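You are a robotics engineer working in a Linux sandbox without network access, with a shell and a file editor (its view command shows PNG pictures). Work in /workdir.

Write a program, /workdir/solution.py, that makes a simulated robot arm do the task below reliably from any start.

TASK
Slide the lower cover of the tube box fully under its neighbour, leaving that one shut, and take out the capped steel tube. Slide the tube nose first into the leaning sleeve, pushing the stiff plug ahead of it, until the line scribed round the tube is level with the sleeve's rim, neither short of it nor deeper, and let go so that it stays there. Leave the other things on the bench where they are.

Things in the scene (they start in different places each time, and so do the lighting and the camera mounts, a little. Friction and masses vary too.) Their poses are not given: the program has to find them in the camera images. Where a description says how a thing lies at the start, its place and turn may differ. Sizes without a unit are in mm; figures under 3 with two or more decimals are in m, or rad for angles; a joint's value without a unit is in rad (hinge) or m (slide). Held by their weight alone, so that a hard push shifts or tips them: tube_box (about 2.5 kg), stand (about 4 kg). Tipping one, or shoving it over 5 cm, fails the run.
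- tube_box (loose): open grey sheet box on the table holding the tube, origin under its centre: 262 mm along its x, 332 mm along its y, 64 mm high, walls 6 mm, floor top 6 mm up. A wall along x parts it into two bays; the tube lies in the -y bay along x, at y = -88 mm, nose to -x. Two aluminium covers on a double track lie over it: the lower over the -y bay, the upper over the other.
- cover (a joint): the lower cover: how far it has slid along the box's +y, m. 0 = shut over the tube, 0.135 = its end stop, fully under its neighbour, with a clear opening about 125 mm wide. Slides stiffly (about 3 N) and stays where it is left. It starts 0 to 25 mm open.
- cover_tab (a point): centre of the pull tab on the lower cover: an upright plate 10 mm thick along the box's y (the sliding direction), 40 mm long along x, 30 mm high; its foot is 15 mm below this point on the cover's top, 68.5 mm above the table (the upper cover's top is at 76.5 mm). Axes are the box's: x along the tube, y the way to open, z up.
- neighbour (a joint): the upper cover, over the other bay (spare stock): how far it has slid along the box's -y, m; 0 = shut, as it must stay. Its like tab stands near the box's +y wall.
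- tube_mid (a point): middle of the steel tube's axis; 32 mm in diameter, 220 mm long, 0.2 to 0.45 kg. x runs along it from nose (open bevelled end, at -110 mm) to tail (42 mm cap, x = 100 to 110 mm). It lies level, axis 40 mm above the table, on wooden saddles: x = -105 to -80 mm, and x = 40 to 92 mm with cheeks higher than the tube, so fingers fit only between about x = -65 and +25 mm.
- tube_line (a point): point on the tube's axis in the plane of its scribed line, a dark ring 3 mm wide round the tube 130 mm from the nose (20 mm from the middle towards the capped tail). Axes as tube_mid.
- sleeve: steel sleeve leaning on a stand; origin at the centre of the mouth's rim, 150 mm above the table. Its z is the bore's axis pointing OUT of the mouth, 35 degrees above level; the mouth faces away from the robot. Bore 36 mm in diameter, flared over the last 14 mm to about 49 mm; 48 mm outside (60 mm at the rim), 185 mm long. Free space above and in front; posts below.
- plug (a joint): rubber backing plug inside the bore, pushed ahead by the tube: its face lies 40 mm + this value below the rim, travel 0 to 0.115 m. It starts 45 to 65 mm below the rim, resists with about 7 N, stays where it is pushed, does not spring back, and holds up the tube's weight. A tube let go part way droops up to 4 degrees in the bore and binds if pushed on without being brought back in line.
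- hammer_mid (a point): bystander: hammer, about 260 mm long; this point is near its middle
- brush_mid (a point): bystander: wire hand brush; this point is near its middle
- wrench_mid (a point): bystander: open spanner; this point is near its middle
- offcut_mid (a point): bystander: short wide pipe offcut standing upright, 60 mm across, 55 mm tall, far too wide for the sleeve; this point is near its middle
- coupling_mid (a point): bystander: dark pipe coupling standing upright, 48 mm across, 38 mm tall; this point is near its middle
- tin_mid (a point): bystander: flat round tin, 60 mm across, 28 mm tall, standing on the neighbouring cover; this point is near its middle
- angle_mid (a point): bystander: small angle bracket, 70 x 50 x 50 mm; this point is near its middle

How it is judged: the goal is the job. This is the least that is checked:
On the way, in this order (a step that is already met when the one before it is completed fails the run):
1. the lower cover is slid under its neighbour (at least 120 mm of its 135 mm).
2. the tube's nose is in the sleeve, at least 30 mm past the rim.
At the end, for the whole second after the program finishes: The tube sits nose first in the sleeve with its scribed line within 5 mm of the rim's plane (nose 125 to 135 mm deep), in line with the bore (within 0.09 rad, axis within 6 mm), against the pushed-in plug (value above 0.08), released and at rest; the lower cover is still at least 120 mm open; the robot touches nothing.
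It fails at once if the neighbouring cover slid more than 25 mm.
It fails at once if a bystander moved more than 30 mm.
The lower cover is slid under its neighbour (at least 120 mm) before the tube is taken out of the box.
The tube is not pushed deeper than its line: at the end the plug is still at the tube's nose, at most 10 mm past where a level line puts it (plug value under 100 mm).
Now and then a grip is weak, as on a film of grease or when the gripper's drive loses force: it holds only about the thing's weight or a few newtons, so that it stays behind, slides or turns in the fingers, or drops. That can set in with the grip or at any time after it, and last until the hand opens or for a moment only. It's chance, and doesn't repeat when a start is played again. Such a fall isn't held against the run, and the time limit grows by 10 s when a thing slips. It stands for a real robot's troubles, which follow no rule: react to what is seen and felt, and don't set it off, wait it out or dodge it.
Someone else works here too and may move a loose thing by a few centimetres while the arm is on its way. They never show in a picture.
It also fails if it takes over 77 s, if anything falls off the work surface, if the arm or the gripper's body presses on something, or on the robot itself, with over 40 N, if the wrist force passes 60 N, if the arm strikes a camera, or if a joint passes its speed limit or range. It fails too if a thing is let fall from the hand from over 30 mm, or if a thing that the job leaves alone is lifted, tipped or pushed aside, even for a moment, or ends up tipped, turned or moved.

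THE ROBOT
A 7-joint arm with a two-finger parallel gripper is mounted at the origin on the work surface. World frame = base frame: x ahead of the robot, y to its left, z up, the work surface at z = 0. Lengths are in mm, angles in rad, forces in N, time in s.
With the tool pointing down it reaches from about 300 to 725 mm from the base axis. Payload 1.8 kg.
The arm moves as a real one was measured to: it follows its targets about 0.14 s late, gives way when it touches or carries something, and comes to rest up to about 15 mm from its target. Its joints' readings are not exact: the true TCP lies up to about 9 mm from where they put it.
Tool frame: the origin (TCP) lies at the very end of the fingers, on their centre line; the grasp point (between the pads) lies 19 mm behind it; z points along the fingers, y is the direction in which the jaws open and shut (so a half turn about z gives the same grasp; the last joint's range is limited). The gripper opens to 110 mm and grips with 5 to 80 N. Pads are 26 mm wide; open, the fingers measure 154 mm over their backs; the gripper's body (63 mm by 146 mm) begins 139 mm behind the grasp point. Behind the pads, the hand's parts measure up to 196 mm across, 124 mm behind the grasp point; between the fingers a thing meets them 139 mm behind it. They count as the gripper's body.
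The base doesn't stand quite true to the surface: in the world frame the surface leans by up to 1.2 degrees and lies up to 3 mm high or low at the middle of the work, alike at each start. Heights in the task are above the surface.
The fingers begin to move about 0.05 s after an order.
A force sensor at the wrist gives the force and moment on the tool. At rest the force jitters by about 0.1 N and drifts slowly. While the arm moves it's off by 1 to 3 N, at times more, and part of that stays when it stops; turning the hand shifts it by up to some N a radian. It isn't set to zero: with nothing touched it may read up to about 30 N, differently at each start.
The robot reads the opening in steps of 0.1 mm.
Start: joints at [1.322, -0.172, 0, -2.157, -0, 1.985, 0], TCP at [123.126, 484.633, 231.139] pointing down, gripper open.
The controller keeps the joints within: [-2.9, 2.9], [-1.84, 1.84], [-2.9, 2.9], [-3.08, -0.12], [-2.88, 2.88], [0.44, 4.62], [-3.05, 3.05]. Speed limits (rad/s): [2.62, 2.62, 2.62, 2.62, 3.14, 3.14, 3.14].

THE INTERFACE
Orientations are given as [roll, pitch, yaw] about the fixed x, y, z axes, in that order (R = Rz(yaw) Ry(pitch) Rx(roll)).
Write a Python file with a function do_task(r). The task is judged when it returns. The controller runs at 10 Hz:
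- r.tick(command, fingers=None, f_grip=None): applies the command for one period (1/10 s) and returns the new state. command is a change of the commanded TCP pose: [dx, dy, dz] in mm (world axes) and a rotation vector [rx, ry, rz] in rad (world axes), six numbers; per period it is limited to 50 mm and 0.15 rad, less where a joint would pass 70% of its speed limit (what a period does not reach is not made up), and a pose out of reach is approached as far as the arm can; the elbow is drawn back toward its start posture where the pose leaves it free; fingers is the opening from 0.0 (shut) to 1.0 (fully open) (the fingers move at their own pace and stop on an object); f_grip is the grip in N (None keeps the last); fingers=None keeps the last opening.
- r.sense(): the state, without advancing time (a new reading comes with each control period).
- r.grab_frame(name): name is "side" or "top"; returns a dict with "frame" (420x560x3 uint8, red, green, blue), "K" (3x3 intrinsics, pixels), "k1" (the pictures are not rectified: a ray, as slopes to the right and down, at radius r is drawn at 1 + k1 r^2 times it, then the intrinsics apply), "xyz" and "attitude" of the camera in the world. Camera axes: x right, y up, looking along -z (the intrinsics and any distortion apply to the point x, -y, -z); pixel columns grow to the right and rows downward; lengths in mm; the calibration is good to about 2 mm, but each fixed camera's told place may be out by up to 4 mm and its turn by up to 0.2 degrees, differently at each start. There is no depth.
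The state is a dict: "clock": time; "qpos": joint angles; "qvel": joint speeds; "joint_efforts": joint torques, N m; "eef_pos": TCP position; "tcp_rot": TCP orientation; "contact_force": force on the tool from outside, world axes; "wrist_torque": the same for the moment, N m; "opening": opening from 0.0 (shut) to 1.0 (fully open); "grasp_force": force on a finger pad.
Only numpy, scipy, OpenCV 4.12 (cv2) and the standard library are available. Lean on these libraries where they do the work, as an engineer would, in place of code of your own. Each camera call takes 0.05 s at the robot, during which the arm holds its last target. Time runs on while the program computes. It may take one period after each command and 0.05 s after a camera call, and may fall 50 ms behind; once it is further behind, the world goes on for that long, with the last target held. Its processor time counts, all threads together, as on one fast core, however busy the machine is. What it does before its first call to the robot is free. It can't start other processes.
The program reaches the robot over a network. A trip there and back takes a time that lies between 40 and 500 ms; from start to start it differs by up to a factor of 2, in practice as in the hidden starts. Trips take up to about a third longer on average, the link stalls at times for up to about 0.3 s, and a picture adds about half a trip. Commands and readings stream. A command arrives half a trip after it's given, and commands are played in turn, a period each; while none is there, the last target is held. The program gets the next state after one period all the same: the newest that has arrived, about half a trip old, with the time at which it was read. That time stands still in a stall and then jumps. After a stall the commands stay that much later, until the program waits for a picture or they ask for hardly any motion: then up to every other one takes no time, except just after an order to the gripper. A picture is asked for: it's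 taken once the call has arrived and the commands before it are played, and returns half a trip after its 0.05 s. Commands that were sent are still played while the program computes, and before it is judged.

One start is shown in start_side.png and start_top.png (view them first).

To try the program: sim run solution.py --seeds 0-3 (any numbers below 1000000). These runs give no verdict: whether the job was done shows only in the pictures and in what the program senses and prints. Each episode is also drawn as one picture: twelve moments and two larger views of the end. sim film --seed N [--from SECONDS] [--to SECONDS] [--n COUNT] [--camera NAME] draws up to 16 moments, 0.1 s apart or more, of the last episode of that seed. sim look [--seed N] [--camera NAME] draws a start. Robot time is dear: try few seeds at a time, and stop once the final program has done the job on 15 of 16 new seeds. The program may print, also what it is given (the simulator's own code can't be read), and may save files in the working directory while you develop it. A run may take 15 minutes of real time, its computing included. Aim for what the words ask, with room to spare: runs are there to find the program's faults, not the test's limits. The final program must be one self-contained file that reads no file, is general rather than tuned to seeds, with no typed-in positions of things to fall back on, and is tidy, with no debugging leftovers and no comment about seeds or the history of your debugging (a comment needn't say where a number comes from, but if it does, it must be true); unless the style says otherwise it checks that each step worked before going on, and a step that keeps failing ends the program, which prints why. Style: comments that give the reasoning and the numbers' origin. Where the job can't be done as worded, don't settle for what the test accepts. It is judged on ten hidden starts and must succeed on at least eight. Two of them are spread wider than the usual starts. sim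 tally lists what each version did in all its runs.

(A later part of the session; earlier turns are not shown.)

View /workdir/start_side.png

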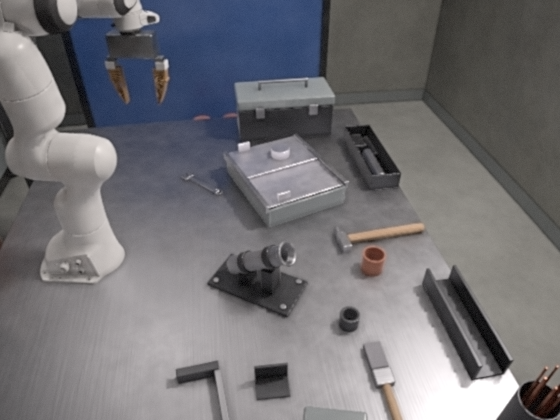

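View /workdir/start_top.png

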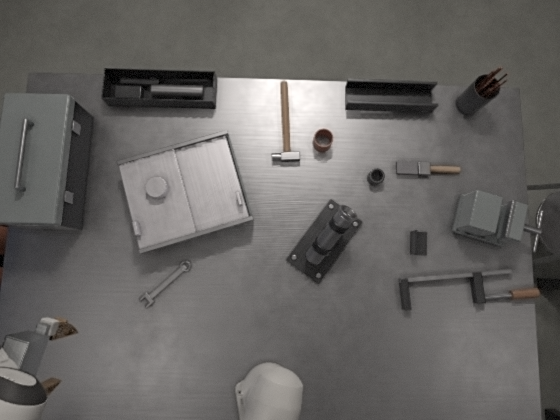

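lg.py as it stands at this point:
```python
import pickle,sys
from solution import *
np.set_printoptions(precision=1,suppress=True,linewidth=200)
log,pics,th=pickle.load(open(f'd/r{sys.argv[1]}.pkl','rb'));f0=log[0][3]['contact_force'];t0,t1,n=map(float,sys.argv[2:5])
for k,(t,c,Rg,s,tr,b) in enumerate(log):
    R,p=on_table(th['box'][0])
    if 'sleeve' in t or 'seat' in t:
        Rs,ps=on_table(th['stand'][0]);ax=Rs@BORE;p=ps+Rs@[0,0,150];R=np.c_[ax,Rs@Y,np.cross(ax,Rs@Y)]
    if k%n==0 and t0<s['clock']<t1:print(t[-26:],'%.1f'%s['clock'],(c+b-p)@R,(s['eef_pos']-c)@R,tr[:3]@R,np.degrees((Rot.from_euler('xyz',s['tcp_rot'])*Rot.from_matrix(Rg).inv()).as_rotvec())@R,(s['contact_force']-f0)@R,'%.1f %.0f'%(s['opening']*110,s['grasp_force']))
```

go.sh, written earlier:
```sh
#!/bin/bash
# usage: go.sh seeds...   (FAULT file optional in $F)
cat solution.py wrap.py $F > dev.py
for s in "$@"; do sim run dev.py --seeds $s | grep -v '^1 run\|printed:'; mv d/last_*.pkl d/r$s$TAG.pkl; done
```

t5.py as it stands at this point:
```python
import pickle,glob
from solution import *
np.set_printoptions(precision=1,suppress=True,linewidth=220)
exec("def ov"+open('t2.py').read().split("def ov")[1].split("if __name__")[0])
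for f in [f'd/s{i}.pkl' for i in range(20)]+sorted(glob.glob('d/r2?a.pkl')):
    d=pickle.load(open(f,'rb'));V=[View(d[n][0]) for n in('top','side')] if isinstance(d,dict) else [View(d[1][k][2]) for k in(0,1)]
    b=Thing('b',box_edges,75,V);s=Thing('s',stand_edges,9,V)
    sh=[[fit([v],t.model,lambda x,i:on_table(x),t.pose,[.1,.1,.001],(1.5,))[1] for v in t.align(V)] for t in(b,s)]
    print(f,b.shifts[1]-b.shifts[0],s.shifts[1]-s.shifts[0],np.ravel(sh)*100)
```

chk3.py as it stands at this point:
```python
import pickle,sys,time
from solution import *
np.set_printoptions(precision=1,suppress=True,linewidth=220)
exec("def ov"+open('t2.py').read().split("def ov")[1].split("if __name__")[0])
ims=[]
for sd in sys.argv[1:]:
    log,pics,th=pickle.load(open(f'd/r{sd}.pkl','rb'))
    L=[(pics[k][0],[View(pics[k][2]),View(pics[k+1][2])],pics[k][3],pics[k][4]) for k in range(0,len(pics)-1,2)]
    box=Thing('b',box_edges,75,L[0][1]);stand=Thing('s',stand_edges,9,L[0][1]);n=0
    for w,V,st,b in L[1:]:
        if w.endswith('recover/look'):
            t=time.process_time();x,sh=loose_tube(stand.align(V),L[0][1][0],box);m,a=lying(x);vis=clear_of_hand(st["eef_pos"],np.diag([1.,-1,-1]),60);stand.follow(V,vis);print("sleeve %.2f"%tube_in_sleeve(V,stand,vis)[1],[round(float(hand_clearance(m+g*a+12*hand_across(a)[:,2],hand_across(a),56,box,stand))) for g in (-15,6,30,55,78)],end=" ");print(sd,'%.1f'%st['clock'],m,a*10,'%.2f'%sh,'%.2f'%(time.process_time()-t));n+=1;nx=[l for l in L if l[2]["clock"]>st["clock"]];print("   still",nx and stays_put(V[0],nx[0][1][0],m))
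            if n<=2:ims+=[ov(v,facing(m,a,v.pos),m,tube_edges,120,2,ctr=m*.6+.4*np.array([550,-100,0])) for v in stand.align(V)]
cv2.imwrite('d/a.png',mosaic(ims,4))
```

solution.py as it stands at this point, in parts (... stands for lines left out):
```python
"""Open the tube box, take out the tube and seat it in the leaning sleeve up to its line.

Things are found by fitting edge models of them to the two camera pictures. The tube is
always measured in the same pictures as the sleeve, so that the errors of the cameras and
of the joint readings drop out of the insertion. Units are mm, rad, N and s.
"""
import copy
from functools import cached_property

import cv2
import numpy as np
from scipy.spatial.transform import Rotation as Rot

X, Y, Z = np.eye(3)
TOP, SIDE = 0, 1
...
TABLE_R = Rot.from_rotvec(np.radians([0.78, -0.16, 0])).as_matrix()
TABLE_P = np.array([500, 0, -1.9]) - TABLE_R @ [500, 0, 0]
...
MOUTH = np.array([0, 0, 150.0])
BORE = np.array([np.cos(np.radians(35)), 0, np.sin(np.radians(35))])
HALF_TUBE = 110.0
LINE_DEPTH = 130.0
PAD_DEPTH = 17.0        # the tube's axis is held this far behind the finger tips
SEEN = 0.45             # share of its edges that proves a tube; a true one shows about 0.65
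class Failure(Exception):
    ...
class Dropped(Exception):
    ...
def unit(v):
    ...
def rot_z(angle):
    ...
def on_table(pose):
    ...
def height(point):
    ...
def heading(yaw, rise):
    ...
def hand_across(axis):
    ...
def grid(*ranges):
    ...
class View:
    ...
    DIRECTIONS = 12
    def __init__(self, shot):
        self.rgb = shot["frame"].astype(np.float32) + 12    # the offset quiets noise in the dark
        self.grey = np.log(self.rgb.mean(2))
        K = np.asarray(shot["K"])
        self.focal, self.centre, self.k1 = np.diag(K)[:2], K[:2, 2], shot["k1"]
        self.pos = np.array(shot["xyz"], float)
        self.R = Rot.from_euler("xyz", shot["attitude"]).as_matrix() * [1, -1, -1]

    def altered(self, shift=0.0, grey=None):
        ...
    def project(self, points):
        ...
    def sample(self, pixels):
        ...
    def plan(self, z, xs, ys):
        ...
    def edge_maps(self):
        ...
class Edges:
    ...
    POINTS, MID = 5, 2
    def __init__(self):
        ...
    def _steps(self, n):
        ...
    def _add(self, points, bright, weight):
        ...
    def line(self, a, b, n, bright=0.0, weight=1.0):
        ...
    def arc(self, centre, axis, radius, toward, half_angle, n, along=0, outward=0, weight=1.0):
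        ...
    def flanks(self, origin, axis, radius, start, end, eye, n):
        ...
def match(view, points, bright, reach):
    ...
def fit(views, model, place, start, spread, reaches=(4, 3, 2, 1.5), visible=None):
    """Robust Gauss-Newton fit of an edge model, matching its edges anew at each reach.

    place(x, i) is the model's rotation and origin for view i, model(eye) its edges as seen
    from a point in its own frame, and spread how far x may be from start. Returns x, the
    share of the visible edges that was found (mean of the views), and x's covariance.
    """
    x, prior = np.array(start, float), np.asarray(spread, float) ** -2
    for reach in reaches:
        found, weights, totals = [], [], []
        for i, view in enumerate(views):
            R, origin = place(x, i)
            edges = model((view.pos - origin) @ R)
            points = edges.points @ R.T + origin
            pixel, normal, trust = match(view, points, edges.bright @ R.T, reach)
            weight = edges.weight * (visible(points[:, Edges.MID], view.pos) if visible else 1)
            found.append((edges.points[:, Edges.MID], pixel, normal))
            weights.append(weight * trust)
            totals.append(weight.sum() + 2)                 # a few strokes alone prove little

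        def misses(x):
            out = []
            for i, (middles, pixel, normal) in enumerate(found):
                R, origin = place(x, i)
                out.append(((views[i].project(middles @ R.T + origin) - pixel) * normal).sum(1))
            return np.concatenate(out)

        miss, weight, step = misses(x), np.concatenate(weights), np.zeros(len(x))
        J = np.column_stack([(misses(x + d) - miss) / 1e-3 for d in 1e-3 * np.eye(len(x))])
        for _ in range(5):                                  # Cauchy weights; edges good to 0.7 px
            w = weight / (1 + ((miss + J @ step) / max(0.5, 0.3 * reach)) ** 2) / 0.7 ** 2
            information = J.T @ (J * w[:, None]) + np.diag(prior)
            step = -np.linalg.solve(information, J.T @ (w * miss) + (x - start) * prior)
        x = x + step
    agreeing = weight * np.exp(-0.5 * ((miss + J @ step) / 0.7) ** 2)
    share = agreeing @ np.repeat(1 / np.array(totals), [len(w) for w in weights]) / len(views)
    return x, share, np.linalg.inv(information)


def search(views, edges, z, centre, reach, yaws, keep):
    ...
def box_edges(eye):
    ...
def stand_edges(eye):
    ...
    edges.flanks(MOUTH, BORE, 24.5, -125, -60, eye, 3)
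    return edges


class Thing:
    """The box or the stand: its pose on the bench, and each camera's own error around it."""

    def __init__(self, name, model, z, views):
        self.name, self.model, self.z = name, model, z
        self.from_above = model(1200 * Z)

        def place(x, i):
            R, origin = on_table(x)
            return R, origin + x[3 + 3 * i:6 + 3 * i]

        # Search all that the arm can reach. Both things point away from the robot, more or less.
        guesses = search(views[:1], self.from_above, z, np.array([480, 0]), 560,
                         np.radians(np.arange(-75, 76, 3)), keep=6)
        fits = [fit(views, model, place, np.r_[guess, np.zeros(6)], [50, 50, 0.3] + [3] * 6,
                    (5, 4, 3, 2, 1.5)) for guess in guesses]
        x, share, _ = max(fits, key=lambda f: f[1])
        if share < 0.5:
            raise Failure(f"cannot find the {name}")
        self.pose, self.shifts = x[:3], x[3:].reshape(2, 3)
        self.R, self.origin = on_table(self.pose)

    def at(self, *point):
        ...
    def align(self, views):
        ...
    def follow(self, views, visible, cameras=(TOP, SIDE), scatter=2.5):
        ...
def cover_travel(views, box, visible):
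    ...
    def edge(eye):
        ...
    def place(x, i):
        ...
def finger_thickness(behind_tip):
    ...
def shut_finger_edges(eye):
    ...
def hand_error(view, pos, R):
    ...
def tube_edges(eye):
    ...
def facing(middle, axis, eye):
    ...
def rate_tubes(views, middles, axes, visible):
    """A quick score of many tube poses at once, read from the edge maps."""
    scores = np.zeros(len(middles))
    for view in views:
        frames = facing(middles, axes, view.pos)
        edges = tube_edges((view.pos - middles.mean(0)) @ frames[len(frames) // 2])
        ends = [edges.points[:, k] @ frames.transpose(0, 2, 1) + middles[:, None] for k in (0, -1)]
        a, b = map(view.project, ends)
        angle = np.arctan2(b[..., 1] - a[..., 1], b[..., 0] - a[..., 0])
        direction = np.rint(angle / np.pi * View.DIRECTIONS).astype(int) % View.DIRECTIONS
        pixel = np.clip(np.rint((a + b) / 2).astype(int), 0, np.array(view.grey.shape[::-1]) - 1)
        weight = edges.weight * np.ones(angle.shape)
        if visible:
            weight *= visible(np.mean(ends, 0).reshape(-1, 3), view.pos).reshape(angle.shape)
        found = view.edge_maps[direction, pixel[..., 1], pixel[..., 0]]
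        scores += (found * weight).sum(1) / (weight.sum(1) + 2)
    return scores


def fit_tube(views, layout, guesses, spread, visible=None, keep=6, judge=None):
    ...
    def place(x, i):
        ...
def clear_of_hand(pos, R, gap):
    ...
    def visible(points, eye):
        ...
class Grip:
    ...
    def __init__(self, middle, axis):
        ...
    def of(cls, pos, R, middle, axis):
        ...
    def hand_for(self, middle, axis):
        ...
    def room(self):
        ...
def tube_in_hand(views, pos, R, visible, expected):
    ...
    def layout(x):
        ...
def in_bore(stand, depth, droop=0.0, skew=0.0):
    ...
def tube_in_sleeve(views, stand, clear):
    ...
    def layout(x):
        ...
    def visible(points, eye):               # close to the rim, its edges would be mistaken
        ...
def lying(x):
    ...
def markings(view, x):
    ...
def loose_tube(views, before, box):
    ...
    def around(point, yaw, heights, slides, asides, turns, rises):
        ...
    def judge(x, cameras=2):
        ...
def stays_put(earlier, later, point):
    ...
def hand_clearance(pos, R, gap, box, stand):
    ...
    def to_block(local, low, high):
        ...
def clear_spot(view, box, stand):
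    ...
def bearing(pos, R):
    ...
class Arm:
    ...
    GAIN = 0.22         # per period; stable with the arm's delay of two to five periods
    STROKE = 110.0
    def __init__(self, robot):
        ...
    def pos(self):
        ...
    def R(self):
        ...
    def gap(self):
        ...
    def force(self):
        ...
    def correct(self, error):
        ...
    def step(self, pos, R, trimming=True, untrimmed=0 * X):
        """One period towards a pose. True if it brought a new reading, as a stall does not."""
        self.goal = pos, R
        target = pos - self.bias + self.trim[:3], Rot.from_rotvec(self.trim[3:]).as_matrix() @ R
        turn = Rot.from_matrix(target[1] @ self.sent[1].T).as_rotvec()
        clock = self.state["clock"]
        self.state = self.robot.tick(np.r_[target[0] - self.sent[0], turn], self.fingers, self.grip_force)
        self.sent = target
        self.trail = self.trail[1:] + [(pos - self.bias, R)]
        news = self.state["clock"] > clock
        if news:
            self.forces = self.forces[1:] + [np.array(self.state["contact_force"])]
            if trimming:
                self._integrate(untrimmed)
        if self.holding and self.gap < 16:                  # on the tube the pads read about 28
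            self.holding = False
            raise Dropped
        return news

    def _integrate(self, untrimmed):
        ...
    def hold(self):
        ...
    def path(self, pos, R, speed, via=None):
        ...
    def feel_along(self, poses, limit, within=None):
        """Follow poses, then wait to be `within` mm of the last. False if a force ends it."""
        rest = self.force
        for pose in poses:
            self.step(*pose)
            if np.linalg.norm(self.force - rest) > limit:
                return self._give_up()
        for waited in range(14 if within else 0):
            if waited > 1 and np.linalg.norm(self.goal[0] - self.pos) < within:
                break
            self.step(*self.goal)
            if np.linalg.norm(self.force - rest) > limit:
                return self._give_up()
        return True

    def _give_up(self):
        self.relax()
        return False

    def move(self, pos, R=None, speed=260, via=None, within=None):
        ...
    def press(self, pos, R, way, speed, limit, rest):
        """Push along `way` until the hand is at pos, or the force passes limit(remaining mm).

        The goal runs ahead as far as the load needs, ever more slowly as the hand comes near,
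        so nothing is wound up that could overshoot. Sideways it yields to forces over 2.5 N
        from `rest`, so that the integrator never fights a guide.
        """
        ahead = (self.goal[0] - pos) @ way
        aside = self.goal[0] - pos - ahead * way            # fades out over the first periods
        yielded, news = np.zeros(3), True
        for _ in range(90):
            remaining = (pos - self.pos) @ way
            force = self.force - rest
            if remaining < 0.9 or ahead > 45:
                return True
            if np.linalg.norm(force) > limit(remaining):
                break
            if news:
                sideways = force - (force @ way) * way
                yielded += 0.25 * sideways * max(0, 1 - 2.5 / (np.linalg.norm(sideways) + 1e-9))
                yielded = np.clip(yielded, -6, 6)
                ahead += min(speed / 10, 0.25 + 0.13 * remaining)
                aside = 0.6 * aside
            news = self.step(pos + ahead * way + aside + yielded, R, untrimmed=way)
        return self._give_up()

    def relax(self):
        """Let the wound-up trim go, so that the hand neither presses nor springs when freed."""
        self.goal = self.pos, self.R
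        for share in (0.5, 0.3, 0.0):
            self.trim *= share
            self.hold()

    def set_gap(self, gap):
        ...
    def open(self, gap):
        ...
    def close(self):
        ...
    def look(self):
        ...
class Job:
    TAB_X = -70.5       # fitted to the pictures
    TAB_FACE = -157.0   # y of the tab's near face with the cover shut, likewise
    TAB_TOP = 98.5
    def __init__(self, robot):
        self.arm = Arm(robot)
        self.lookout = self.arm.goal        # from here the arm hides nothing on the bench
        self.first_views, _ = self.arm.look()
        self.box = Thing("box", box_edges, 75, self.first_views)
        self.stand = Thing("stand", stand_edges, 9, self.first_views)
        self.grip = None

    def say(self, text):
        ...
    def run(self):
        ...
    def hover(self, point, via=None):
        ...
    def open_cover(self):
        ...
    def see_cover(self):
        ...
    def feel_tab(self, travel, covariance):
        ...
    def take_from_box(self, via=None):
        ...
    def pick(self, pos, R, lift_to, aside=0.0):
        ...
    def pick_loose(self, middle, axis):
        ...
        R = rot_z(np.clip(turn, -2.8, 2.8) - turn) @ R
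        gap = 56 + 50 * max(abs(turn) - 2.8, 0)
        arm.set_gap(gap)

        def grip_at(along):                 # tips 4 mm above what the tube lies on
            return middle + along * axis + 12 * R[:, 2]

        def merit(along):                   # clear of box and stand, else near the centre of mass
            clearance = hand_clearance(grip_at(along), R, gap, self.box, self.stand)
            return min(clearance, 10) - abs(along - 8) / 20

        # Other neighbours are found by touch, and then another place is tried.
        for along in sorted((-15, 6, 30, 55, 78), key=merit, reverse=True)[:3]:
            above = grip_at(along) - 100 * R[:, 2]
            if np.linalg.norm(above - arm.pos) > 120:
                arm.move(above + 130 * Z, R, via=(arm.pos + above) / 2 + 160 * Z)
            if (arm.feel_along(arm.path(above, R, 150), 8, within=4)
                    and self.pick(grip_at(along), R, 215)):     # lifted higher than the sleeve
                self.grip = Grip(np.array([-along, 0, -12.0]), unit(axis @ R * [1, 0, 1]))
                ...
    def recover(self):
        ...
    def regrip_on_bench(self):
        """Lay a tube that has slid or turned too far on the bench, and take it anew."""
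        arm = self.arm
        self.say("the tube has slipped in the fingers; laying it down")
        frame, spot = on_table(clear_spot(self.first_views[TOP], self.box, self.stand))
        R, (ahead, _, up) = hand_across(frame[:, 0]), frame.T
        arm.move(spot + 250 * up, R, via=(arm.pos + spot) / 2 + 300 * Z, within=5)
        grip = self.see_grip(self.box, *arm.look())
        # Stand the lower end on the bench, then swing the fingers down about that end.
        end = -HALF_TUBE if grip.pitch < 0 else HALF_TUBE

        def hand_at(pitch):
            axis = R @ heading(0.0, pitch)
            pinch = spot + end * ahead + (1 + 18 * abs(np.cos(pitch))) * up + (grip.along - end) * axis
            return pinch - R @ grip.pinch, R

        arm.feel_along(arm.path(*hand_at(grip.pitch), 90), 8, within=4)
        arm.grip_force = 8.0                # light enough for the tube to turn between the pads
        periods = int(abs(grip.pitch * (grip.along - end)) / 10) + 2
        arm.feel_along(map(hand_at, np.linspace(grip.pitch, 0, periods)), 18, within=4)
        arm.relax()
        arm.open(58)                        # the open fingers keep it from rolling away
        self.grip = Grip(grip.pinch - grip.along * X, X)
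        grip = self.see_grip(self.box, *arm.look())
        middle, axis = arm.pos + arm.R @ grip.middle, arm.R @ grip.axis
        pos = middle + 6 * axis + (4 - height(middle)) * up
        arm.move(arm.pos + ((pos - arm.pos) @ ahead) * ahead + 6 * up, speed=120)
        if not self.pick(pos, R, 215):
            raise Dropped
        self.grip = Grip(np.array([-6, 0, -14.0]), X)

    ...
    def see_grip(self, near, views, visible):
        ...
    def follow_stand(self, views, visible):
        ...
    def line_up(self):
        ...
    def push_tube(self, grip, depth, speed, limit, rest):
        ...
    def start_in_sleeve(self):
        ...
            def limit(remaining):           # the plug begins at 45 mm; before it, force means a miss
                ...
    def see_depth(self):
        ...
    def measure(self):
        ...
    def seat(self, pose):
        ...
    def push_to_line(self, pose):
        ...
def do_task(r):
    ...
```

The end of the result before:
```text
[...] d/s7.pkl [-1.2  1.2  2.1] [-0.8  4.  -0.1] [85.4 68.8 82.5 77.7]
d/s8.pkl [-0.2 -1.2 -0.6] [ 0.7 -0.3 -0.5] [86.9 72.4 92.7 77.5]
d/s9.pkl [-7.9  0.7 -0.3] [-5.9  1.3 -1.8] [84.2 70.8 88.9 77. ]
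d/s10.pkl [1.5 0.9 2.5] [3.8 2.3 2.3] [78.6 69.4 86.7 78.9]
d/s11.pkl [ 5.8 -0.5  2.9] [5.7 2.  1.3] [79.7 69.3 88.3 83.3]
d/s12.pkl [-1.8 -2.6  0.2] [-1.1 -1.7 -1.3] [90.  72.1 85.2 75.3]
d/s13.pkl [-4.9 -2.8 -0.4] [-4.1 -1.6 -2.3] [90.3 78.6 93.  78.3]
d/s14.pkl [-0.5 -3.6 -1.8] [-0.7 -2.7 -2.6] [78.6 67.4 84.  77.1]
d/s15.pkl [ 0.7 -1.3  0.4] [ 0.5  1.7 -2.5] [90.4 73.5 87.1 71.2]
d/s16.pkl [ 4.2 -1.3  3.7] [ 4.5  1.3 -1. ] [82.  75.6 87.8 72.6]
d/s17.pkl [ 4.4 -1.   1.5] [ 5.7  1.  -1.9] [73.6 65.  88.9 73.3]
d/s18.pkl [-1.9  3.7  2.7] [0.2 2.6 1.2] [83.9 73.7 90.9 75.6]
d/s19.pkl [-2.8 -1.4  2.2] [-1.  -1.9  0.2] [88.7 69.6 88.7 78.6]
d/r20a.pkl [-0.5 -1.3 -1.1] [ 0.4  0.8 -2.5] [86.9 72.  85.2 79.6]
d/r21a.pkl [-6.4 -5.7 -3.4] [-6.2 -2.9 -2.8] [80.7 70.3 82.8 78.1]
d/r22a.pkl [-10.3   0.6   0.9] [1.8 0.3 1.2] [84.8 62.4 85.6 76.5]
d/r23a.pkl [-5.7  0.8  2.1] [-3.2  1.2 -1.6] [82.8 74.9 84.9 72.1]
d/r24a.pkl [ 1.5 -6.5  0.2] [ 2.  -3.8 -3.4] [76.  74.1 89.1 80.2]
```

```bash
cd /workdir; python3 - <<'E'
exec(open('ed.py').read())
rep("def __init__(self, name, model, z, views):","def __init__(self, name, model, z, views, like=None):")
rep("""        fits = [fit(views, model, place, np.r_[guess, np.zeros(6)], [50, 50, 0.3] + [3] * 6,
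                    (5, 4, 3, 2, 1.5)) for guess in guesses]""","""        # The cameras err much alike all over the bench, so start from another thing's errors.
        shifts, spread = (like.shifts.ravel(), 1.2) if like else (np.zeros(6), 3)
        fits = [fit(views, model, place, np.r_[guess, shifts], [50, 50, 0.3] + [spread] * 6,
                    (5, 4, 3, 2, 1.5)) for guess in guesses]""")
rep("""        self.box = Thing("box", box_edges, 75, self.first_views)
        self.stand = Thing("stand", stand_edges, 9, self.first_views)
""","""        self.stand = Thing("stand", stand_edges, 9, self.first_views)
        self.box = Thing("box", box_edges, 75, self.first_views, like=self.stand)
""")
rep("""            weight = edges.weight * (visible(points[:, Edges.MID], view.pos) if visible else 1)
""","""            weight = edges.weight * ((pixel > 2) & (pixel < view.size - 3)).all(1)
            if visible:
                weight = weight * visible(points[:, Edges.MID], view.pos)
""")
rep("0, np.array(view.grey.shape[::-1]) - 1)","0, view.size - 1)")
rep("""        K = np.asarray(shot["K"])
""","""        self.size = np.array(self.grey.shape[::-1])
        K = np.asarray(shot["K"])
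""")
rep("""        arm.move(spot + 250 * up, R, via=(arm.pos + spot) / 2 + 300 * Z, within=5)
""","""        arm.move(arm.pos + 70 * up)         # it may hang 200 mm below the fingers
        arm.move(spot + 250 * up, R, via=spot + 430 * up, within=5)
""")
save()
E
sed -i "s/b=Thing('b',box_edges,75,V);s=Thing('s',stand_edges,9,V)/s=Thing('s',stand_edges,9,V);b=Thing('b',box_edges,75,V,s)/" t5.py; OMP_NUM_THREADS=1 python3 t5.py | tail -9
sed -i "s/box=Thing('b',box_edges,75,L\[0\]\[1\]);stand=Thing('s',stand_edges,9,L\[0\]\[1\])/stand=Thing('s',stand_edges,9,L[0][1]);box=Thing('b',box_edges,75,L[0][1],stand)/" chk.py chk3.py
cat > fB.py <<'E'
def FAULT(s,w,a,fi,fg):   # no grip while pushing the plug for the first time
    if w.startswith('start_in_sleeve/push_tube'):
        s.n=getattr(s,'n',0)+1
        if 26<=s.n<70: return .305,fg
    return fi,fg
E
cat > fD.py <<'E'
_pick=Job.pick
def _p(self,pos,R,*a):    # first grip off centre and light, so that the tube turns
    if not hasattr(self,'once'):
        self.once=1;self.arm.move(self.arm.goal[0]+OFF*R[:,0]);pos=pos+OFF*R[:,0]
    return _pick(self,pos,R,*a)
Job.pick=_p
def FAULT(s,w,a,fi,fg):
    if 'regrip' in w or 'recover' in w or 'seat' in w: s.done=1
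    if 'line_up' in w and not hasattr(s,'done'): return fi,5.
    return fi,fg
OFF=-50
E
F=fB.py TAG=b ./go.sh 25; F=fD.py TAG=d ./go.sh 26; F=fA2.py TAG=a ./go.sh 22; F=fA1.py TAG=a ./go.sh 27 28
```

```text
d/s16.pkl [5.1 1.4 0.1] [ 4.5  1.3 -1. ] [80.7 74.3 87.8 72.6]
d/s17.pkl [ 5.2  1.5 -1.2] [ 5.7  1.  -1.9] [74.1 64.  88.9 73.3]
d/s18.pkl [1.4 3.7 1.8] [0.2 2.6 1.2] [79.5 73.4 90.9 75.6]
d/s19.pkl [-2.4 -1.4  1.3] [-1.  -1.9  0.2] [88.1 71.9 88.7 78.6]
d/r20a.pkl [-0.  -0.3 -3.1] [ 0.4  0.8 -2.5] [86.4 72.1 85.2 79.6]
d/r21a.pkl [-6.7 -4.6 -3.9] [-6.2 -2.9 -2.8] [80.9 70.1 82.8 78.1]
d/r22a.pkl [2.7 0.4 2. ] [1.8 0.3 1.2] [83.2 63.9 85.6 76.5]
d/r23a.pkl [-5.1  1.9 -0.6] [-3.2  1.2 -1.6] [81.2 74.6 84.9 72.1]
d/r24a.pkl [ 2.6 -4.3 -2.8] [ 2.  -3.8 -3.4] [76.3 73.9 89.1 80.2]
seed 25: ran (47.31 s, 2.47 s of it while the program computed)
  peaks (forces smoothed over 0.04 s; joint_speed as a share of its limit): {'wrist_N': 7.66, 'joint_speed': 0.25}
     10.5 s  cover open by 134.1 mm
     18.4 s  tube lifted
     30.4 s  nose 61.0 mm deep
     42.3 s  nose 121.9 mm deep, by the arm 125.5
     45.5 s  let go with the nose 129.7 mm deep
    bias [-3.2  1.8  0.4]
seed 26: stopped at 77.00 s: out of time (77.0 s, 4.2 s of it while the program computed)
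  peaks (forces smoothed over 0.04 s; joint_speed as a share of its limit): {'wrist_N': 21.54, 'joint_speed': 0.24}
      9.8 s  cover open by 133.9 mm
     17.8 s  tube lifted
     18.8 s  the tube is not in the hand
     24.6 s  tube found at [476. 111.  68.]
     32.4 s  no grip on the tube; again
     39.0 s  no grip on the tube; again
     45.7 s  no grip on the tube; again
     47.2 s  the tube is not in the hand
     52.9 s  tube found at [481. 132.  18.]
     60.4 s  no grip on the tube; again
     64.0 s  no grip on the tube; again
     67.9 s  no grip on the tube; again
     68.8 s  the tube is not in the hand
     74.8 s  tube found at [485. 121.  18.]
    bias [-4.1 -1.8 -0.1]
seed 22: ran (65.34 s, 4.3 s of it while the program computed)
  peaks (forces smoothed over 0.04 s; joint_speed as a share of its limit): {'wrist_N': 8.81, 'joint_speed': 0.52}
     10.4 s  cover open by 132.9 mm
     17.6 s  tube lifted
     22.0 s  the tube is not in the hand
     28.1 s  tube found at [ 617. -104.   12.]
     38.7 s  tube lifted
     50.8 s  nose 87.5 mm deep
     60.3 s  nose 122.9 mm deep, by the arm 122.9
     63.6 s  let go with the nose 130.9 mm deep
    bias [-5.1 -2.4 -2.4]
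seed 27: ran (70.63 s, 4.56 s of it while the program computed)
  peaks (forces smoothed over 0.04 s; joint_speed as a share of its limit): {'wrist_N': 11.5, 'joint_speed': 0.42}; upsets: ['stand was moved 32 mm at 28.5 s']
      9.8 s  cover open by 133.3 mm
     16.3 s  tube lifted
     18.1 s  the tube is not in the hand
     25.2 s  tube found at [622. -85.  15.]
     34.6 s  tube lifted
     37.8 s  the stand has moved by 33 mm
     46.7 s  nose 86.2 mm deep
     50.9 s  the stand has moved by 10 mm
     54.9 s  nose 85.5 mm deep, by the arm 123.5
     57.4 s  the stand has moved by 13 mm
     57.4 s  let go with the nose 85.6 mm deep
     65.8 s  nose 125.1 mm deep, by the arm 125.5
     68.9 s  the stand has moved by 14 mm
     68.9 s  let go with the nose 130.3 mm deep
    bias [-0.2 -2.8 -3.1]
seed 28: ran (59.7 s, 3.86 s of it while the program computed)
  peaks (forces smoothed over 0.04 s; joint_speed as a share of its limit): {'wrist_N': 7.17, 'joint_speed': 0.41}
      9.8 s  cover open by 134.5 mm
     15.9 s  tube lifted
     17.6 s  the tube is not in the hand
     24.5 s  tube found at [582. -53.  33.]
     34.0 s  tube lifted
     45.7 s  nose 87.3 mm deep
     49.7 s  the stand has moved by 3 mm
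     54.4 s  nose 123.1 mm deep, by the arm 123.8
     57.9 s  the stand has moved by 7 mm
     57.9 s  let go with the nose 131.1 mm deep
    bias [-4.3  3.5  5.5]
```

```bash
cd /workdir; python3 lg.py 27a 46 70 3 | cut -c1-; OMP_NUM_THREADS=1 python3 chk.py 27a 28a | grep stand; OMP_NUM_THREADS=1 python3 chk3.py 26d; sim film --seed 26 --from 17 --to 47 --n 12; sim film --seed 27 --from 46 --to 58 --n 12
```

View /workdir/d/a.png

```text
_in_sleeve/push_tube/press 46.2 [-1.5 27.6 -9.1] [28.7  4.5  0.1] [-17.8  22.7  19. ] [ 0.  -0.1  0. ] [ 5.4  0.5 -1.2] 28.3 70
t_in_sleeve/see_depth/look 46.5 [-1.9 27.5 -9.1] [27.   4.2 -0. ] [-17.8  22.8  19. ] [0. 0. 0.] [ 5.1  0.4 -1.1] 28.3 70
start_in_sleeve/relax 47.3 [24.7 31.7 -9.1] [ 2.8 -6.  -2.1] [0. 0. 0.] [ 0.2  0.9 -0.6] [-4.5  6.9  1.6] 28.3 70
start_in_sleeve 47.6 [24.7 31.7 -9.1] [ 15.8 -22.8  -9. ] [0. 0. 0.] [ 0.1  0.6 -0.2] [-0.9 -1.2  1. ] 60.6 1
seat/push_to_line 47.9 [ 35.1  36.  -14.1] [  6.6 -25.5  -8.4] [-2.1  1.7  0.8] [ 0.1  0.1 -0.1] [-2.2  0.1  0.3] 62.0 1
seat/push_to_line 48.2 [ 58.1  40.  -16.9] [ -1.3 -24.2  -5.5] [-1.8  6.2  2. ] [ 0.4 -0.8  0.1] [-0.5 -1.  -0.3] 62.0 0
seat/push_to_line 48.5 [ 78.7  43.6 -19.3] [  4.5 -17.3  -3.1] [-2.1 10.8  2.1] [ 0.7 -0.8  0.4] [ 0.6 -1.6 -0.1] 62.0 0
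seat/push_to_line 48.8 [ 83.9  44.5 -19.9] [ 15.6 -10.7  -6.5] [-6.  13.2  2.4] [ 0.4 -0.1  0.3] [ 0.2 -0.1  0.7] 62.0 0
seat/push_to_line 49.1 [ 83.9  44.5 -19.9] [14.7 -8.4 -8.9] [-11.5  14.3   4.1] [0.1 0.2 0.2] [-0.3 -0.7 -0.2] 62.0 0
seat/push_to_line 49.4 [ 83.9  44.5 -19.9] [13.9 -6.7 -8.9] [-16.4  15.3   6.8] [-0.   0.2  0.1] [-0.3 -0.8  0.1] 62.0 0
seat/push_to_line 49.7 [ 83.9  44.5 -19.9] [  8.4  -5.5 -10.2] [-20.6  16.4  10.2] [-0.2  0.6  0.1] [-0.2 -0.8  0.3] 62.0 0
seat/push_to_line 50.0 [ 83.9  44.5 -19.9] [  4.2  -4.1 -10.6] [-23.3  17.5  16. ] [-0.2  0.8  0.1] [-0.2 -0.6  0.1] 62.0 0
ine/measure/see_depth/look 50.3 [ 83.9  44.5 -19.9] [ 2.4 -2.6 -5.1] [-24.7  18.4  20.1] [-0.1  0.5  0. ] [-0.4 -0.7  0.5] 62.0 0
ine/measure/see_depth/look 50.6 [ 83.9  44.5 -19.9] [ 1.4 -2.3 -1.4] [-24.7  18.4  20.1] [-0.   0.3  0. ] [-0.6 -1.   0.3] 62.0 0
seat/push_to_line/close 51.5 [ 83.9  44.5 -19.9] [ 2.  -4.7 -1.3] [-24.7  18.4  20.1] [-0.2  0.2 -0.2] [-0.  -0.5 -0.4] 28.3 70
seat/push_to_line 51.8 [ 84.9  41.3 -18.3] [ 1.  -1.4 -2.9] [-25.1  19.4  20.4] [0.1 1.  0.4] [-0.6 -0.9 -0. ] 28.3 70
seat/push_to_line 52.1 [ 87.4  33.2 -14.3] [-0.7  4.  -6.3] [-26.1  21.4  21.9] [0.3 1.5 1. ] [-0.5  0.  -0.8] 29.0 17
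seat/push_to_line 52.4 [ 87.7  32.3 -13.8] [-0.2  1.  -1.8] [-26.6  22.   24. ] [0.1 0.3 0.1] [ 0.2 -0.  -1.4] 29.0 17
sh_to_line/push_tube/press 52.7 [ 80.6  31.6 -15.4] [6.7 1.6 2.4] [-26.6  21.9  24.1] [ 0.1 -0.1  0.1] [ 1.  -0.5 -1. ] 29.0 17
sh_to_line/push_tube/press 53.0 [ 73.4  30.8 -15.9] [8.5 1.7 1.5] [-26.5  21.3  23.5] [ 0.1 -0.2  0.1] [ 0.8 -0.6 -0.9] 29.0 17
sh_to_line/push_tube/press 53.3 [ 66.3  30.  -16.2] [9.9 2.2 1.5] [-26.5  20.8  23.1] [ 0.2 -0.3  0.1] [ 1.5  0.3 -0.6] 29.0 17
sh_to_line/push_tube/press 53.6 [ 59.1  29.1 -16.3] [10.8  2.2  1.9] [-26.4  20.2  22.2] [ 0.1 -0.3  0. ] [ 1.   0.  -0.4] 29.0 17
sh_to_line/push_tube/press 53.9 [ 52.1  28.3 -16.3] [10.8  2.2  1.4] [-26.3  19.6  21.1] [ 0.1 -0.2  0. ] [1.3 0.1 1. ] 29.0 17
sh_to_line/push_tube/press 54.2 [ 47.2  27.7 -16.3] [9.1 1.9 0.6] [-26.2  19.1  20.4] [ 0.1 -0.1  0. ] [1.7 0.4 0.3] 29.0 17
sh_to_line/push_tube/press 54.5 [ 44.6  27.4 -16.4] [7.6 1.7 0.1] [-26.2  18.6  20.2] [ 0.1 -0.   0. ] [1.6 0.8 0.4] 29.0 17
ine/measure/see_depth/look 54.8 [ 43.7  27.3 -16.4] [6.5 1.5 0. ] [-26.1  18.1  20.2] [0.1 0.  0. ] [1.6 1.  0.4] 29.0 17
seat/relax 55.6 [ 49.7  28.7 -16.3] [ 6.  -8.3 -0.6] [0. 0. 0.] [ 0.2 -0.1 -0.5] [-2.7  4.3  0.5] 29.2 17
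seat 55.9 [ 49.7  28.7 -16.3] [ 18.4 -23.7  -8.9] [0. 0. 0.] [-0.   0.  -0.1] [-1.5  1.6  3.2] 61.1 2
seat 56.2 [55.9 19.2  4.5] [ 12.6 -14.1 -30.1] [-3.   1.   1.4] [0.  0.2 0. ] [-1.8  1.6  1.9] 62.0 1
seat 56.5 [66.1  3.4 39.2] [  5.2  -6.1 -47.1] [-6.3  2.1  6.1] [-0.2  1.3  0.3] [-2.1  4.1 -2.7] 62.0 2
eat/measure/see_depth/look 56.8 [69.2 -1.3 49.5] [ 22.3 -14.8 -20.4] [-10.    3.3  10. ] [-0.1 -0.1 -0.1] [ 0.5 -1.2  1.3] 62.0 0
eat/measure/see_depth/look 57.1 [69.2 -1.3 49.5] [ 20.  -19.4  -8.9] [-10.    3.3  10. ] [-0.1 -0.5 -0.3] [-0.1 -0.3 -0.1] 62.0 0
seat/push_to_line 57.9 [69.5 -1.  48.3] [ 16.8 -19.8  -8.7] [-10.    3.3  10. ] [-0.  -0.4 -0.2] [-0.4 -0.6 -0.1] 62.0 0
seat/push_to_line 58.1 [73.8  2.7 32.6] [ 12.3 -21.8   7.1] [-14.7   5.2  11. ] [ 0.6 -1.1  0.7] [-0.1 -0.9  0.4] 62.0 0
seat/push_to_line 58.5 [80.6  8.6  7.8] [ -3.8 -20.9  19.7] [-17.6   8.8   9.6] [ 1.1 -0.9  1.4] [-1.5 -1.   1.1] 62.0 0
seat/push_to_line 58.8 [ 86.9  14.1 -15.2] [ -6.4 -15.5  17.7] [-15.9  14.2  10.4] [ 1.  -0.5  1. ] [-0.1 -0.2 -0.2] 62.0 0
seat/push_to_line 59.1 [ 89.6  16.5 -25.4] [-0.8 -8.   6.7] [-15.2  19.1  11.3] [ 0.5 -0.3  0.5] [-0.5  0.2 -0.1] 62.0 0
seat/push_to_line 59.4 [ 89.6  16.5 -25.4] [ 2.2 -2.6 -0. ] [-16.3  22.2  11.9] [ 0.2 -0.1  0.1] [-0.2 -0.4 -0.1] 62.0 0
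seat/push_to_line/close 60.2 [ 89.6  16.5 -25.4] [ 2.2 -1.2  0.1] [-16.9  22.7  12. ] [ 0.1 -0.2  0. ] [-0.3 -0.7  0.2] 36.1 0
seat/push_to_line 60.5 [ 90.   16.5 -24.5] [ 1.9 -0.8 -0.7] [-16.9  22.7  12. ] [ 0.1  0.1 -0. ] [-0.3 -0.4  0.2] 25.8 70
seat/push_to_line 60.9 [ 92.7  16.4 -18. ] [ 0.1  0.3 -7.2] [-18.3  23.2  12.2] [-0.3  2.2  0.2] [-1.9 -0.6  1. ] 25.8 70
seat/push_to_line 61.2 [ 93.   16.4 -17.2] [ 0.3  0.6 -8.3] [-19.7  22.9  14.4] [-0.2  1.1  0.2] [-1.9 -1.   2. ] 25.8 70
seat/push_to_line 61.5 [ 93.   16.4 -17.2] [ 0.3  0.5 -7.2] [-20.6  22.6  18. ] [-0.2  1.   0.2] [-1.9 -0.5  0.6] 25.8 70
seat/push_to_line 61.8 [ 93.   16.4 -17.2] [ 0.1  0.3 -4.5] [-20.7  22.3  22.3] [-0.2  0.7  0.2] [-1.3 -0.6  0.1] 25.8 70
sh_to_line/push_tube/press 62.1 [ 88.2  16.1 -18. ] [ 4.3  0.9 -0.8] [-20.8  22.   24.5] [0.  0.3 0.2] [-0.3 -0.6 -1.4] 25.8 70
sh_to_line/push_tube/press 62.4 [ 81.   15.7 -18.7] [11.5  0.9  1.4] [-20.7  21.6  25.1] [ 0.3 -0.5 -0.1] [ 1.3 -0.9 -1.6] 25.8 70
sh_to_line/push_tube/press 62.7 [ 73.9  15.2 -19.1] [18.7  1.   3.7] [-20.7  21.6  24.5] [ 0.4 -1.1 -0.2] [ 2.9 -0.6 -1.1] 25.8 70
sh_to_line/push_tube/press 63.0 [ 66.7  14.8 -19.4] [25.8  1.8  4.5] [-20.7  21.6  22.3] [ 0.4 -1.4 -0.1] [ 4.8 -0.8 -1.2] 25.8 70
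sh_to_line/push_tube/press 63.2 [ 59.5  14.3 -19.8] [31.9  2.3  4.5] [-20.7  21.5  19.7] [ 0.4 -1.5 -0.1] [ 6.6 -0.7 -1. ] 25.8 70
sh_to_line/push_tube/press 63.5 [ 52.3  13.8 -20. ] [38.7  2.6  4.4] [-20.7  21.3  17.2] [ 0.4 -1.6 -0.1] [ 8.3 -0.5 -0.8] 25.8 70
sh_to_line/push_tube/press 63.9 [ 45.1  13.4 -20. ] [45.4  3.   4.2] [-20.7  21.1  14.5] [ 0.4 -1.7 -0.2] [ 9.8 -0.5 -0.1] 25.8 70
sh_to_line/push_tube/press 64.2 [ 37.9  12.9 -20. ] [51.   3.4  3.7] [-20.7  20.9  11.9] [ 0.5 -1.7 -0.2] [ 9.6 -0.3  1.1] 25.8 70
sh_to_line/push_tube/press 64.5 [ 30.7  12.5 -20. ] [41.2  3.  -1. ] [-20.7  20.6  10.4] [ 0.3 -0.4 -0.2] [ 6.2 -0.7  3.6] 25.8 70
sh_to_line/push_tube/press 64.8 [ 24.   12.1 -20. ] [43.2  3.2 -0.9] [-20.6  20.2  11.1] [ 0.2 -0.2 -0.1] [ 7.8 -0.2  3.3] 25.8 70
sh_to_line/push_tube/press 65.0 [ 19.3  11.8 -20. ] [40.9  2.9 -0.5] [-20.6  19.9  11.6] [ 0.   0.2 -0.1] [ 8.1 -0.7  3.1] 25.8 70
sh_to_line/push_tube/press 65.3 [ 17.1  11.7 -20. ] [38.2  2.7 -0.4] [-20.6  19.5  12. ] [-0.   0.3 -0.1] [ 7.5 -0.4  2.7] 25.8 70
ine/measure/see_depth/look 65.7 [ 17.1  11.7 -20. ] [35.9  2.4 -0.3] [-20.6  19.4  12.1] [-0.   0.3 -0.1] [ 7.3 -0.4  2.9] 25.8 70
sh_to_line/push_tube/press 66.4 [ 14.6  11.7 -18.9] [37.4  2.4 -1.3] [-20.6  19.3  12.2] [-0.   0.3 -0.1] [ 7.2 -0.1  2.2] 25.8 70
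sh_to_line/push_tube/press 66.7 [ 12.9  11.7 -18.6] [35.8  2.3 -1.4] [-20.6  19.1  12.3] [ 0.   0.3 -0.1] [ 7.3 -0.1  1.8] 25.8 70
seat/relax 67.0 [ 48.7  14.  -20. ] [ 3.7 -5.6 -0.8] [0. 0. 0.] [ 0.1  0.6 -0.6] [-3.9  5.1  3.9] 25.8 70
seat 67.3 [ 48.7  14.  -20. ] [ 16.5 -22.8  -7.4] [0. 0. 0.] [-0.1  0.4 -0.2] [ 1.  -0.7  0.2] 60.6 0
seat 67.6 [54.6  5.8  1.4] [ 11.8 -16.6 -30.3] [-2.4  1.4  1.1] [-0.1  0.5 -0. ] [-2.5  1.3  1.2] 62.0 1
seat 67.9 [64.4 -7.7 37. ] [  6.2  -8.1 -50.3] [-5.6  3.   4.9] [-0.   1.1  0.3] [-4.1  2.9 -3.1] 62.0 1
eat/measure/see_depth/look 68.2 [ 67.3 -11.7  47.5] [ 23.1 -17.5 -22.2] [-9.9  4.2  8. ] [-0.3 -0.3 -0. ] [ 1.5 -0.7  0.8] 62.0 0
eat/measure/see_depth/look 68.5 [ 67.3 -11.7  47.5] [ 20.6 -22.4 -10.8] [-9.9  4.2  8. ] [-0.4 -0.7 -0.2] [-0.7 -0.1 -0.2] 62.0 0
eat/measure/see_depth/look 68.8 [ 67.3 -11.7  47.5] [ 17.7 -22.6 -11.9] [-9.9  4.2  8. ] [-0.4 -0.5 -0.3] [-0.1 -0.6 -0.1] 62.0 0
27a stand (-31.9 6.3 -0.1|0.77) (-31.8 6.0 -0.1|0.77) (-31.9 6.2 -0.1|0.78) (-30.3 -1.7 -2.6|0.78) (-30.3 -1.2 -2.5|0.82) (-30.1 -11.6 -6.9|0.81) (-30.0 -11.8 -6.9|0.79) (-30.2 -11.7 -6.9|0.81) (-28.4 -22.0 -11.0|0.78)
28a stand (-0.0 -0.4 -0.2|0.78) (0.0 -0.4 -0.3|0.79) (-0.1 -0.2 -0.1|0.76) (0.3 -2.3 -0.8|0.74) (0.3 -2.4 -0.8|0.77) (1.7 -7.2 -2.9|0.76)
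sleeve 0.21 [8, 8, 3, 3, 4] 26d 23.1 [475.5 110.8  68.4] [10.  -0.2  0.5] 0.53 2.70
   still True
sleeve 0.21 [38, 38, 39, 39, 39] 26d 24.6 [472.8 111.9 125.9] [10.  -0.1  0.2] 0.56 2.44
   still False
sleeve 0.18 [-1, -1, -7, -20, -23] 26d 51.5 [481.5 131.9  18. ] [10.  -0.2  0.1] 0.45 2.73
   still True
sleeve 0.19 [-1, -1, -7, -20, -23] 26d 52.9 [481.4 131.8  18.2] [10.  -0.3  0.1] 0.47 2.34
   still False
sleeve 0.19 [-2, -1, -11, -17, -20] 26d 73.1 [485.4 121.2  18.3] [10.  -0.1  0.1] 0.47 2.79
   still True
sleeve 0.19 [-2, -2, -10, -17, -20] 26d 74.8 [485.  121.4  18.1] [10.  -0.2  0.1] 0.49 2.49
   still []
picture: /workdir/pics/part_1_26.png
picture: /workdir/pics/part_2_27.png
```

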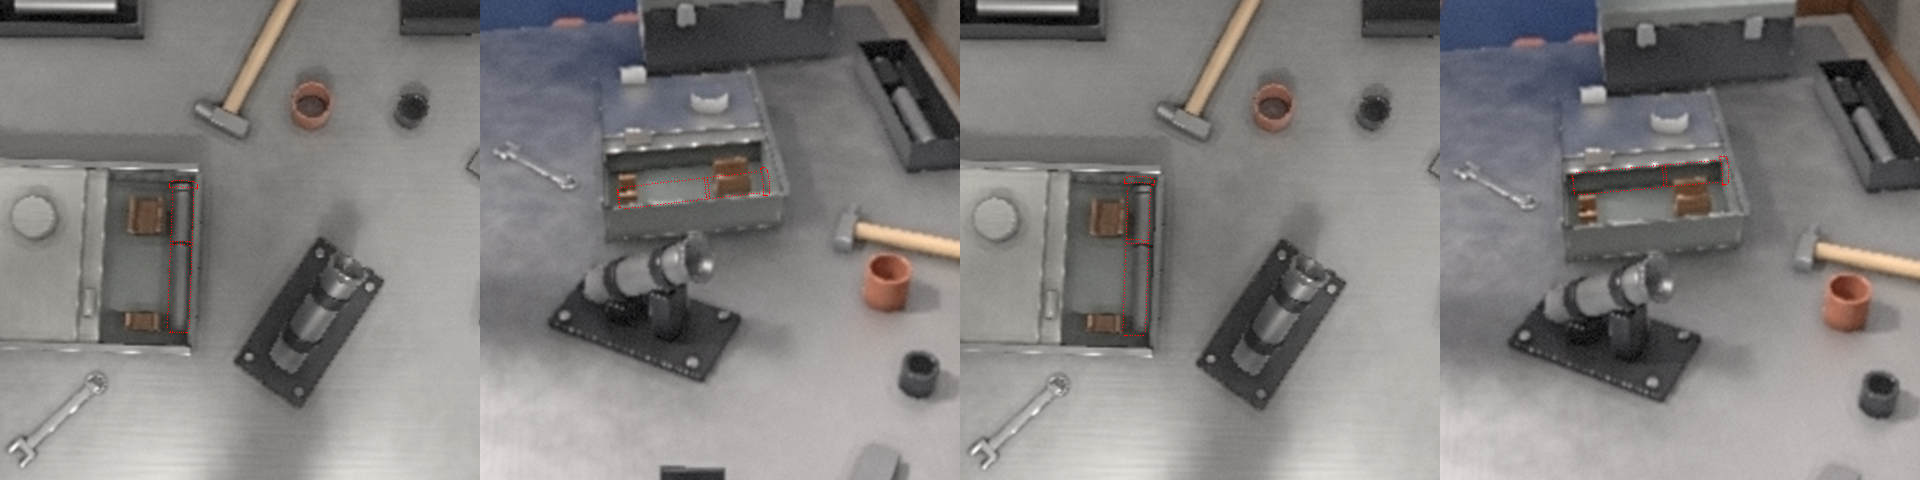

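```bash
cd /workdir; python3 - <<'E'
exec(open('ed.py').read())
rep('''        target = pos - self.bias + self.trim[:3], Rot.from_rotvec(self.trim[3:]).as_matrix() @ R
        turn = Rot.from_matrix(target[1] @ self.sent[1].T).as_rotvec()
        clock = self.state["clock"]
        self.state = self.robot.tick(np.r_[target[0] - self.sent[0], turn], self.fingers, self.grip_force)
        self.sent = target
''','''        shift = pos - self.bias + self.trim[:3] - self.sent[0]
        turn = (Rot.from_rotvec(self.trim[3:]) * Rot.from_matrix(R @ self.sent[1].T)).as_rotvec()
        # The controller drops what exceeds 50 mm or 0.15 rad; send the rest next time instead.
        command = np.r_[shift, turn] / max(1, np.linalg.norm(shift) / 45, np.linalg.norm(turn) / 0.14)
        clock = self.state["clock"]
        self.state = self.robot.tick(command, self.fingers, self.grip_force)
        self.sent = self.sent[0] + command[:3], Rot.from_rotvec(command[3:]).as_matrix() @ self.sent[1]
''')
i=s.index("        rest = self.force\n        for pose in poses");j=s.index("    def move(")
s=s[:i]+'''        def waiting():
            for waited in range(14 if within else 0):
                if waited > 1 and np.linalg.norm(self.goal[0] - self.pos) < within:
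                    return
                yield self.goal

        rest, free_trim = self.force, self.trim.copy()
        for pose in itertools.chain(poses, waiting()):
            self.step(*pose)
            force = np.linalg.norm(self.force - rest)
            if force < 2:
                free_trim = self.trim.copy()
            elif force > limit:
                self.trim = free_trim       # unwind what was built up against the obstacle
                self.relax()
                return False
        return True

'''+s[j:]
rep("import copy\n","import copy\nimport itertools\n")
i=s.index("        for _ in range(90):");j=s.index("            if news:\n                sideways")
s=s[:i]+'''        for _ in range(90):
            remaining = (pos - self.pos) @ way
            force = self.force - rest
            if remaining < 0.9 or ahead > 45:
                return True
            if np.linalg.norm(force) > limit(remaining):
                break
'''+s[j:]
rep("        return self._give_up()\n","        self.relax()\n        return False\n")
rep('''        """Let the wound-up trim go, so that the hand neither presses nor springs when freed."""
        self.goal = self.pos, self.R
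        for share in (0.5, 0.3, 0.0):
            self.trim *= share
            self.hold()
''','''        """Make the goal where the hand is, so that it neither presses nor springs when freed."""
        self.goal = self.pos, self.R
        for _ in range(3):
            self.hold()
''')
rep('''        def merit(along):                   # clear of box and stand, else near the centre of mass
            clearance = hand_clearance(grip_at(along), R, gap, self.box, self.stand)
            return min(clearance, 10) - abs(along - 8) / 20

        # Other neighbours are found by touch, and then another place is tried.
        for along in sorted((-15, 6, 30, 55, 78), key=merit, reverse=True)[:3]:
''','''        # Prefer a place clear of box and stand, then one near the centre of mass. Other
        # neighbours are found by touch, and then the next place is tried.
        room = {along: hand_clearance(grip_at(along), R, gap, self.box, self.stand)
                for along in (-15, 6, 30, 55, 78)}
        places = sorted((along for along in room if room[along] > -8),
                        key=lambda along: abs(along - 8) / 20 - min(room[along], 10))
        if not places:
            raise Failure("the tube lies where the fingers do not fit round it")
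        for along in places[:3]:
''')
save()
E
sed -i 's/return fi,5\./return fi,14./; s/OFF=-50/OFF=-45/' fD.py
F=fA1.py TAG=a ./go.sh 27; F=fD.py TAG=d ./go.sh 29; ./go.sh 10 11 12; OMP_NUM_THREADS=1 python3 chk.py 27a 10 11 12
```

```text
seed 27: ran (83.51 s, 5.46 s of it while the program computed)
  peaks (forces smoothed over 0.04 s; joint_speed as a share of its limit): {'wrist_N': 9.61, 'joint_speed': 0.42}; upsets: ['stand was moved 32 mm at 28.7 s']
     10.1 s  cover open by 133.8 mm
     16.4 s  tube lifted
     18.3 s  the tube is not in the hand
     25.3 s  tube found at [621. -82.  15.]
     35.4 s  tube lifted
     38.5 s  the stand has moved by 33 mm
     47.1 s  nose 87.5 mm deep
     55.5 s  nose 87.0 mm deep, by the arm 124.6
     58.1 s  let go with the nose 87.4 mm deep
     66.7 s  nose 87.3 mm deep, by the arm 124.1
     69.1 s  let go with the nose 87.7 mm deep
     78.5 s  nose 126.3 mm deep, by the arm 126.5
     81.8 s  let go with the nose 129.2 mm deep
    bias [-0.7 -2.7 -3.1]
seed 29: ran (71.89 s, 4.67 s of it while the program computed)
  peaks (forces smoothed over 0.04 s; joint_speed as a share of its limit): {'wrist_N': 11.41, 'joint_speed': 0.28}
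      9.6 s  cover open by 133.9 mm
     17.5 s  tube lifted
     21.7 s  the tube has slipped in the fingers; laying it down
     36.2 s  tube lifted
     47.7 s  nose 85.8 mm deep
     55.2 s  nose 85.3 mm deep, by the arm 123.9
     57.7 s  let go with the nose 85.4 mm deep
     67.0 s  nose 124.9 mm deep, by the arm 125.7
     70.1 s  let go with the nose 130.6 mm deep
    bias [-0.4 -1.5 -3.4]
seed 10: ran (42.77 s, 2.83 s of it while the program computed)
  peaks (forces smoothed over 0.04 s; joint_speed as a share of its limit): {'wrist_N': 8.99, 'joint_speed': 0.23}
     10.5 s  cover open by 135.1 mm
     16.6 s  tube lifted
     28.9 s  nose 86.0 mm deep
     37.8 s  nose 124.4 mm deep, by the arm 125.3
     41.1 s  let go with the nose 129.7 mm deep
    bias [-3.6 -0.2 -1.6]
seed 11: ran (44.72 s, 2.46 s of it while the program computed)
  peaks (forces smoothed over 0.04 s; joint_speed as a share of its limit): {'wrist_N': 9.13, 'joint_speed': 0.23}
      9.4 s  cover open by 135.0 mm
     16.1 s  tube lifted
     31.5 s  nose 87.9 mm deep
     39.6 s  nose 123.4 mm deep, by the arm 123.8
     43.0 s  let go with the nose 129.4 mm deep
    bias [-5.1  1.4 -3.6]
seed 12: ran (45.12 s, 2.62 s of it while the program computed)
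  peaks (forces smoothed over 0.04 s; joint_speed as a share of its limit): {'wrist_N': 11.61, 'joint_speed': 0.25}
      9.9 s  cover open by 133.0 mm
     16.9 s  tube lifted
     29.9 s  nose 84.3 mm deep
     40.3 s  nose 125.8 mm deep, by the arm 127.9
     43.3 s  let go with the nose 129.9 mm deep
    bias [-4.5  2.7  1.6]
27a box (0.3 -0.8 -0.1|0.70) (0.4 -0.8 -0.2|0.70) (0.4 -0.5 -0.2|0.72) (0.5 -0.5 -0.1|0.68) (0.1 -0.3 -0.1|0.67) (0.1 -0.4 -0.2|0.68) (1.0 -0.1 -0.2|0.56)
27a stand (-32.0 6.4 -0.0|0.76) (-31.9 6.1 -0.2|0.78) (-31.8 6.1 -0.2|0.80) (-32.0 6.3 -0.1|0.79) (-31.8 6.3 -0.1|0.81) (-32.0 6.2 -0.1|0.75) (-32.0 6.3 -0.0|0.78) (-31.9 6.3 0.0|0.80) (-32.0 6.3 -0.1|0.75) (-31.8 6.3 -0.0|0.77) (-31.8 6.3 -0.1|0.80) (-32.0 6.3 -0.1|0.76)
10 box (-2.4 0.2 0.5|0.71) (-2.6 0.6 0.7|0.70) (-1.0 0.6 0.6|0.71) (-0.5 1.1 -0.0|0.69) (3.9 2.2 -0.8|0.60)
10 stand (0.0 0.1 0.1|0.80) (0.2 -0.3 -0.1|0.78) (-0.2 -0.2 -0.1|0.80) (0.2 -0.0 0.1|0.81) (0.0 -0.0 0.0|0.80) (-0.0 0.0 0.1|0.80)
11 box (0.7 -0.3 -0.1|0.66) (0.5 0.2 -0.5|0.66) (0.5 -0.4 -0.5|0.66) (0.3 -0.2 -0.4|0.62) (0.5 -0.6 -0.6|0.36)
11 stand (-0.1 0.1 0.1|0.85) (-0.1 0.2 0.2|0.84) (0.0 0.1 0.1|0.85) (-0.0 0.4 0.2|0.82) (-0.1 0.3 0.1|0.84) (0.0 0.3 0.2|0.83)
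12 box (-0.4 -0.6 0.1|0.71) (-0.5 0.2 0.1|0.70) (-0.7 0.0 0.2|0.68) (-0.4 0.5 0.2|0.63) (-0.7 0.6 0.2|0.64)
12 stand (-0.0 0.1 0.1|0.78) (0.1 -0.2 0.1|0.75) (0.1 -0.1 0.1|0.76) (0.2 -0.1 0.1|0.77) (0.2 -0.1 0.1|0.77) (0.2 0.0 0.1|0.76)
```

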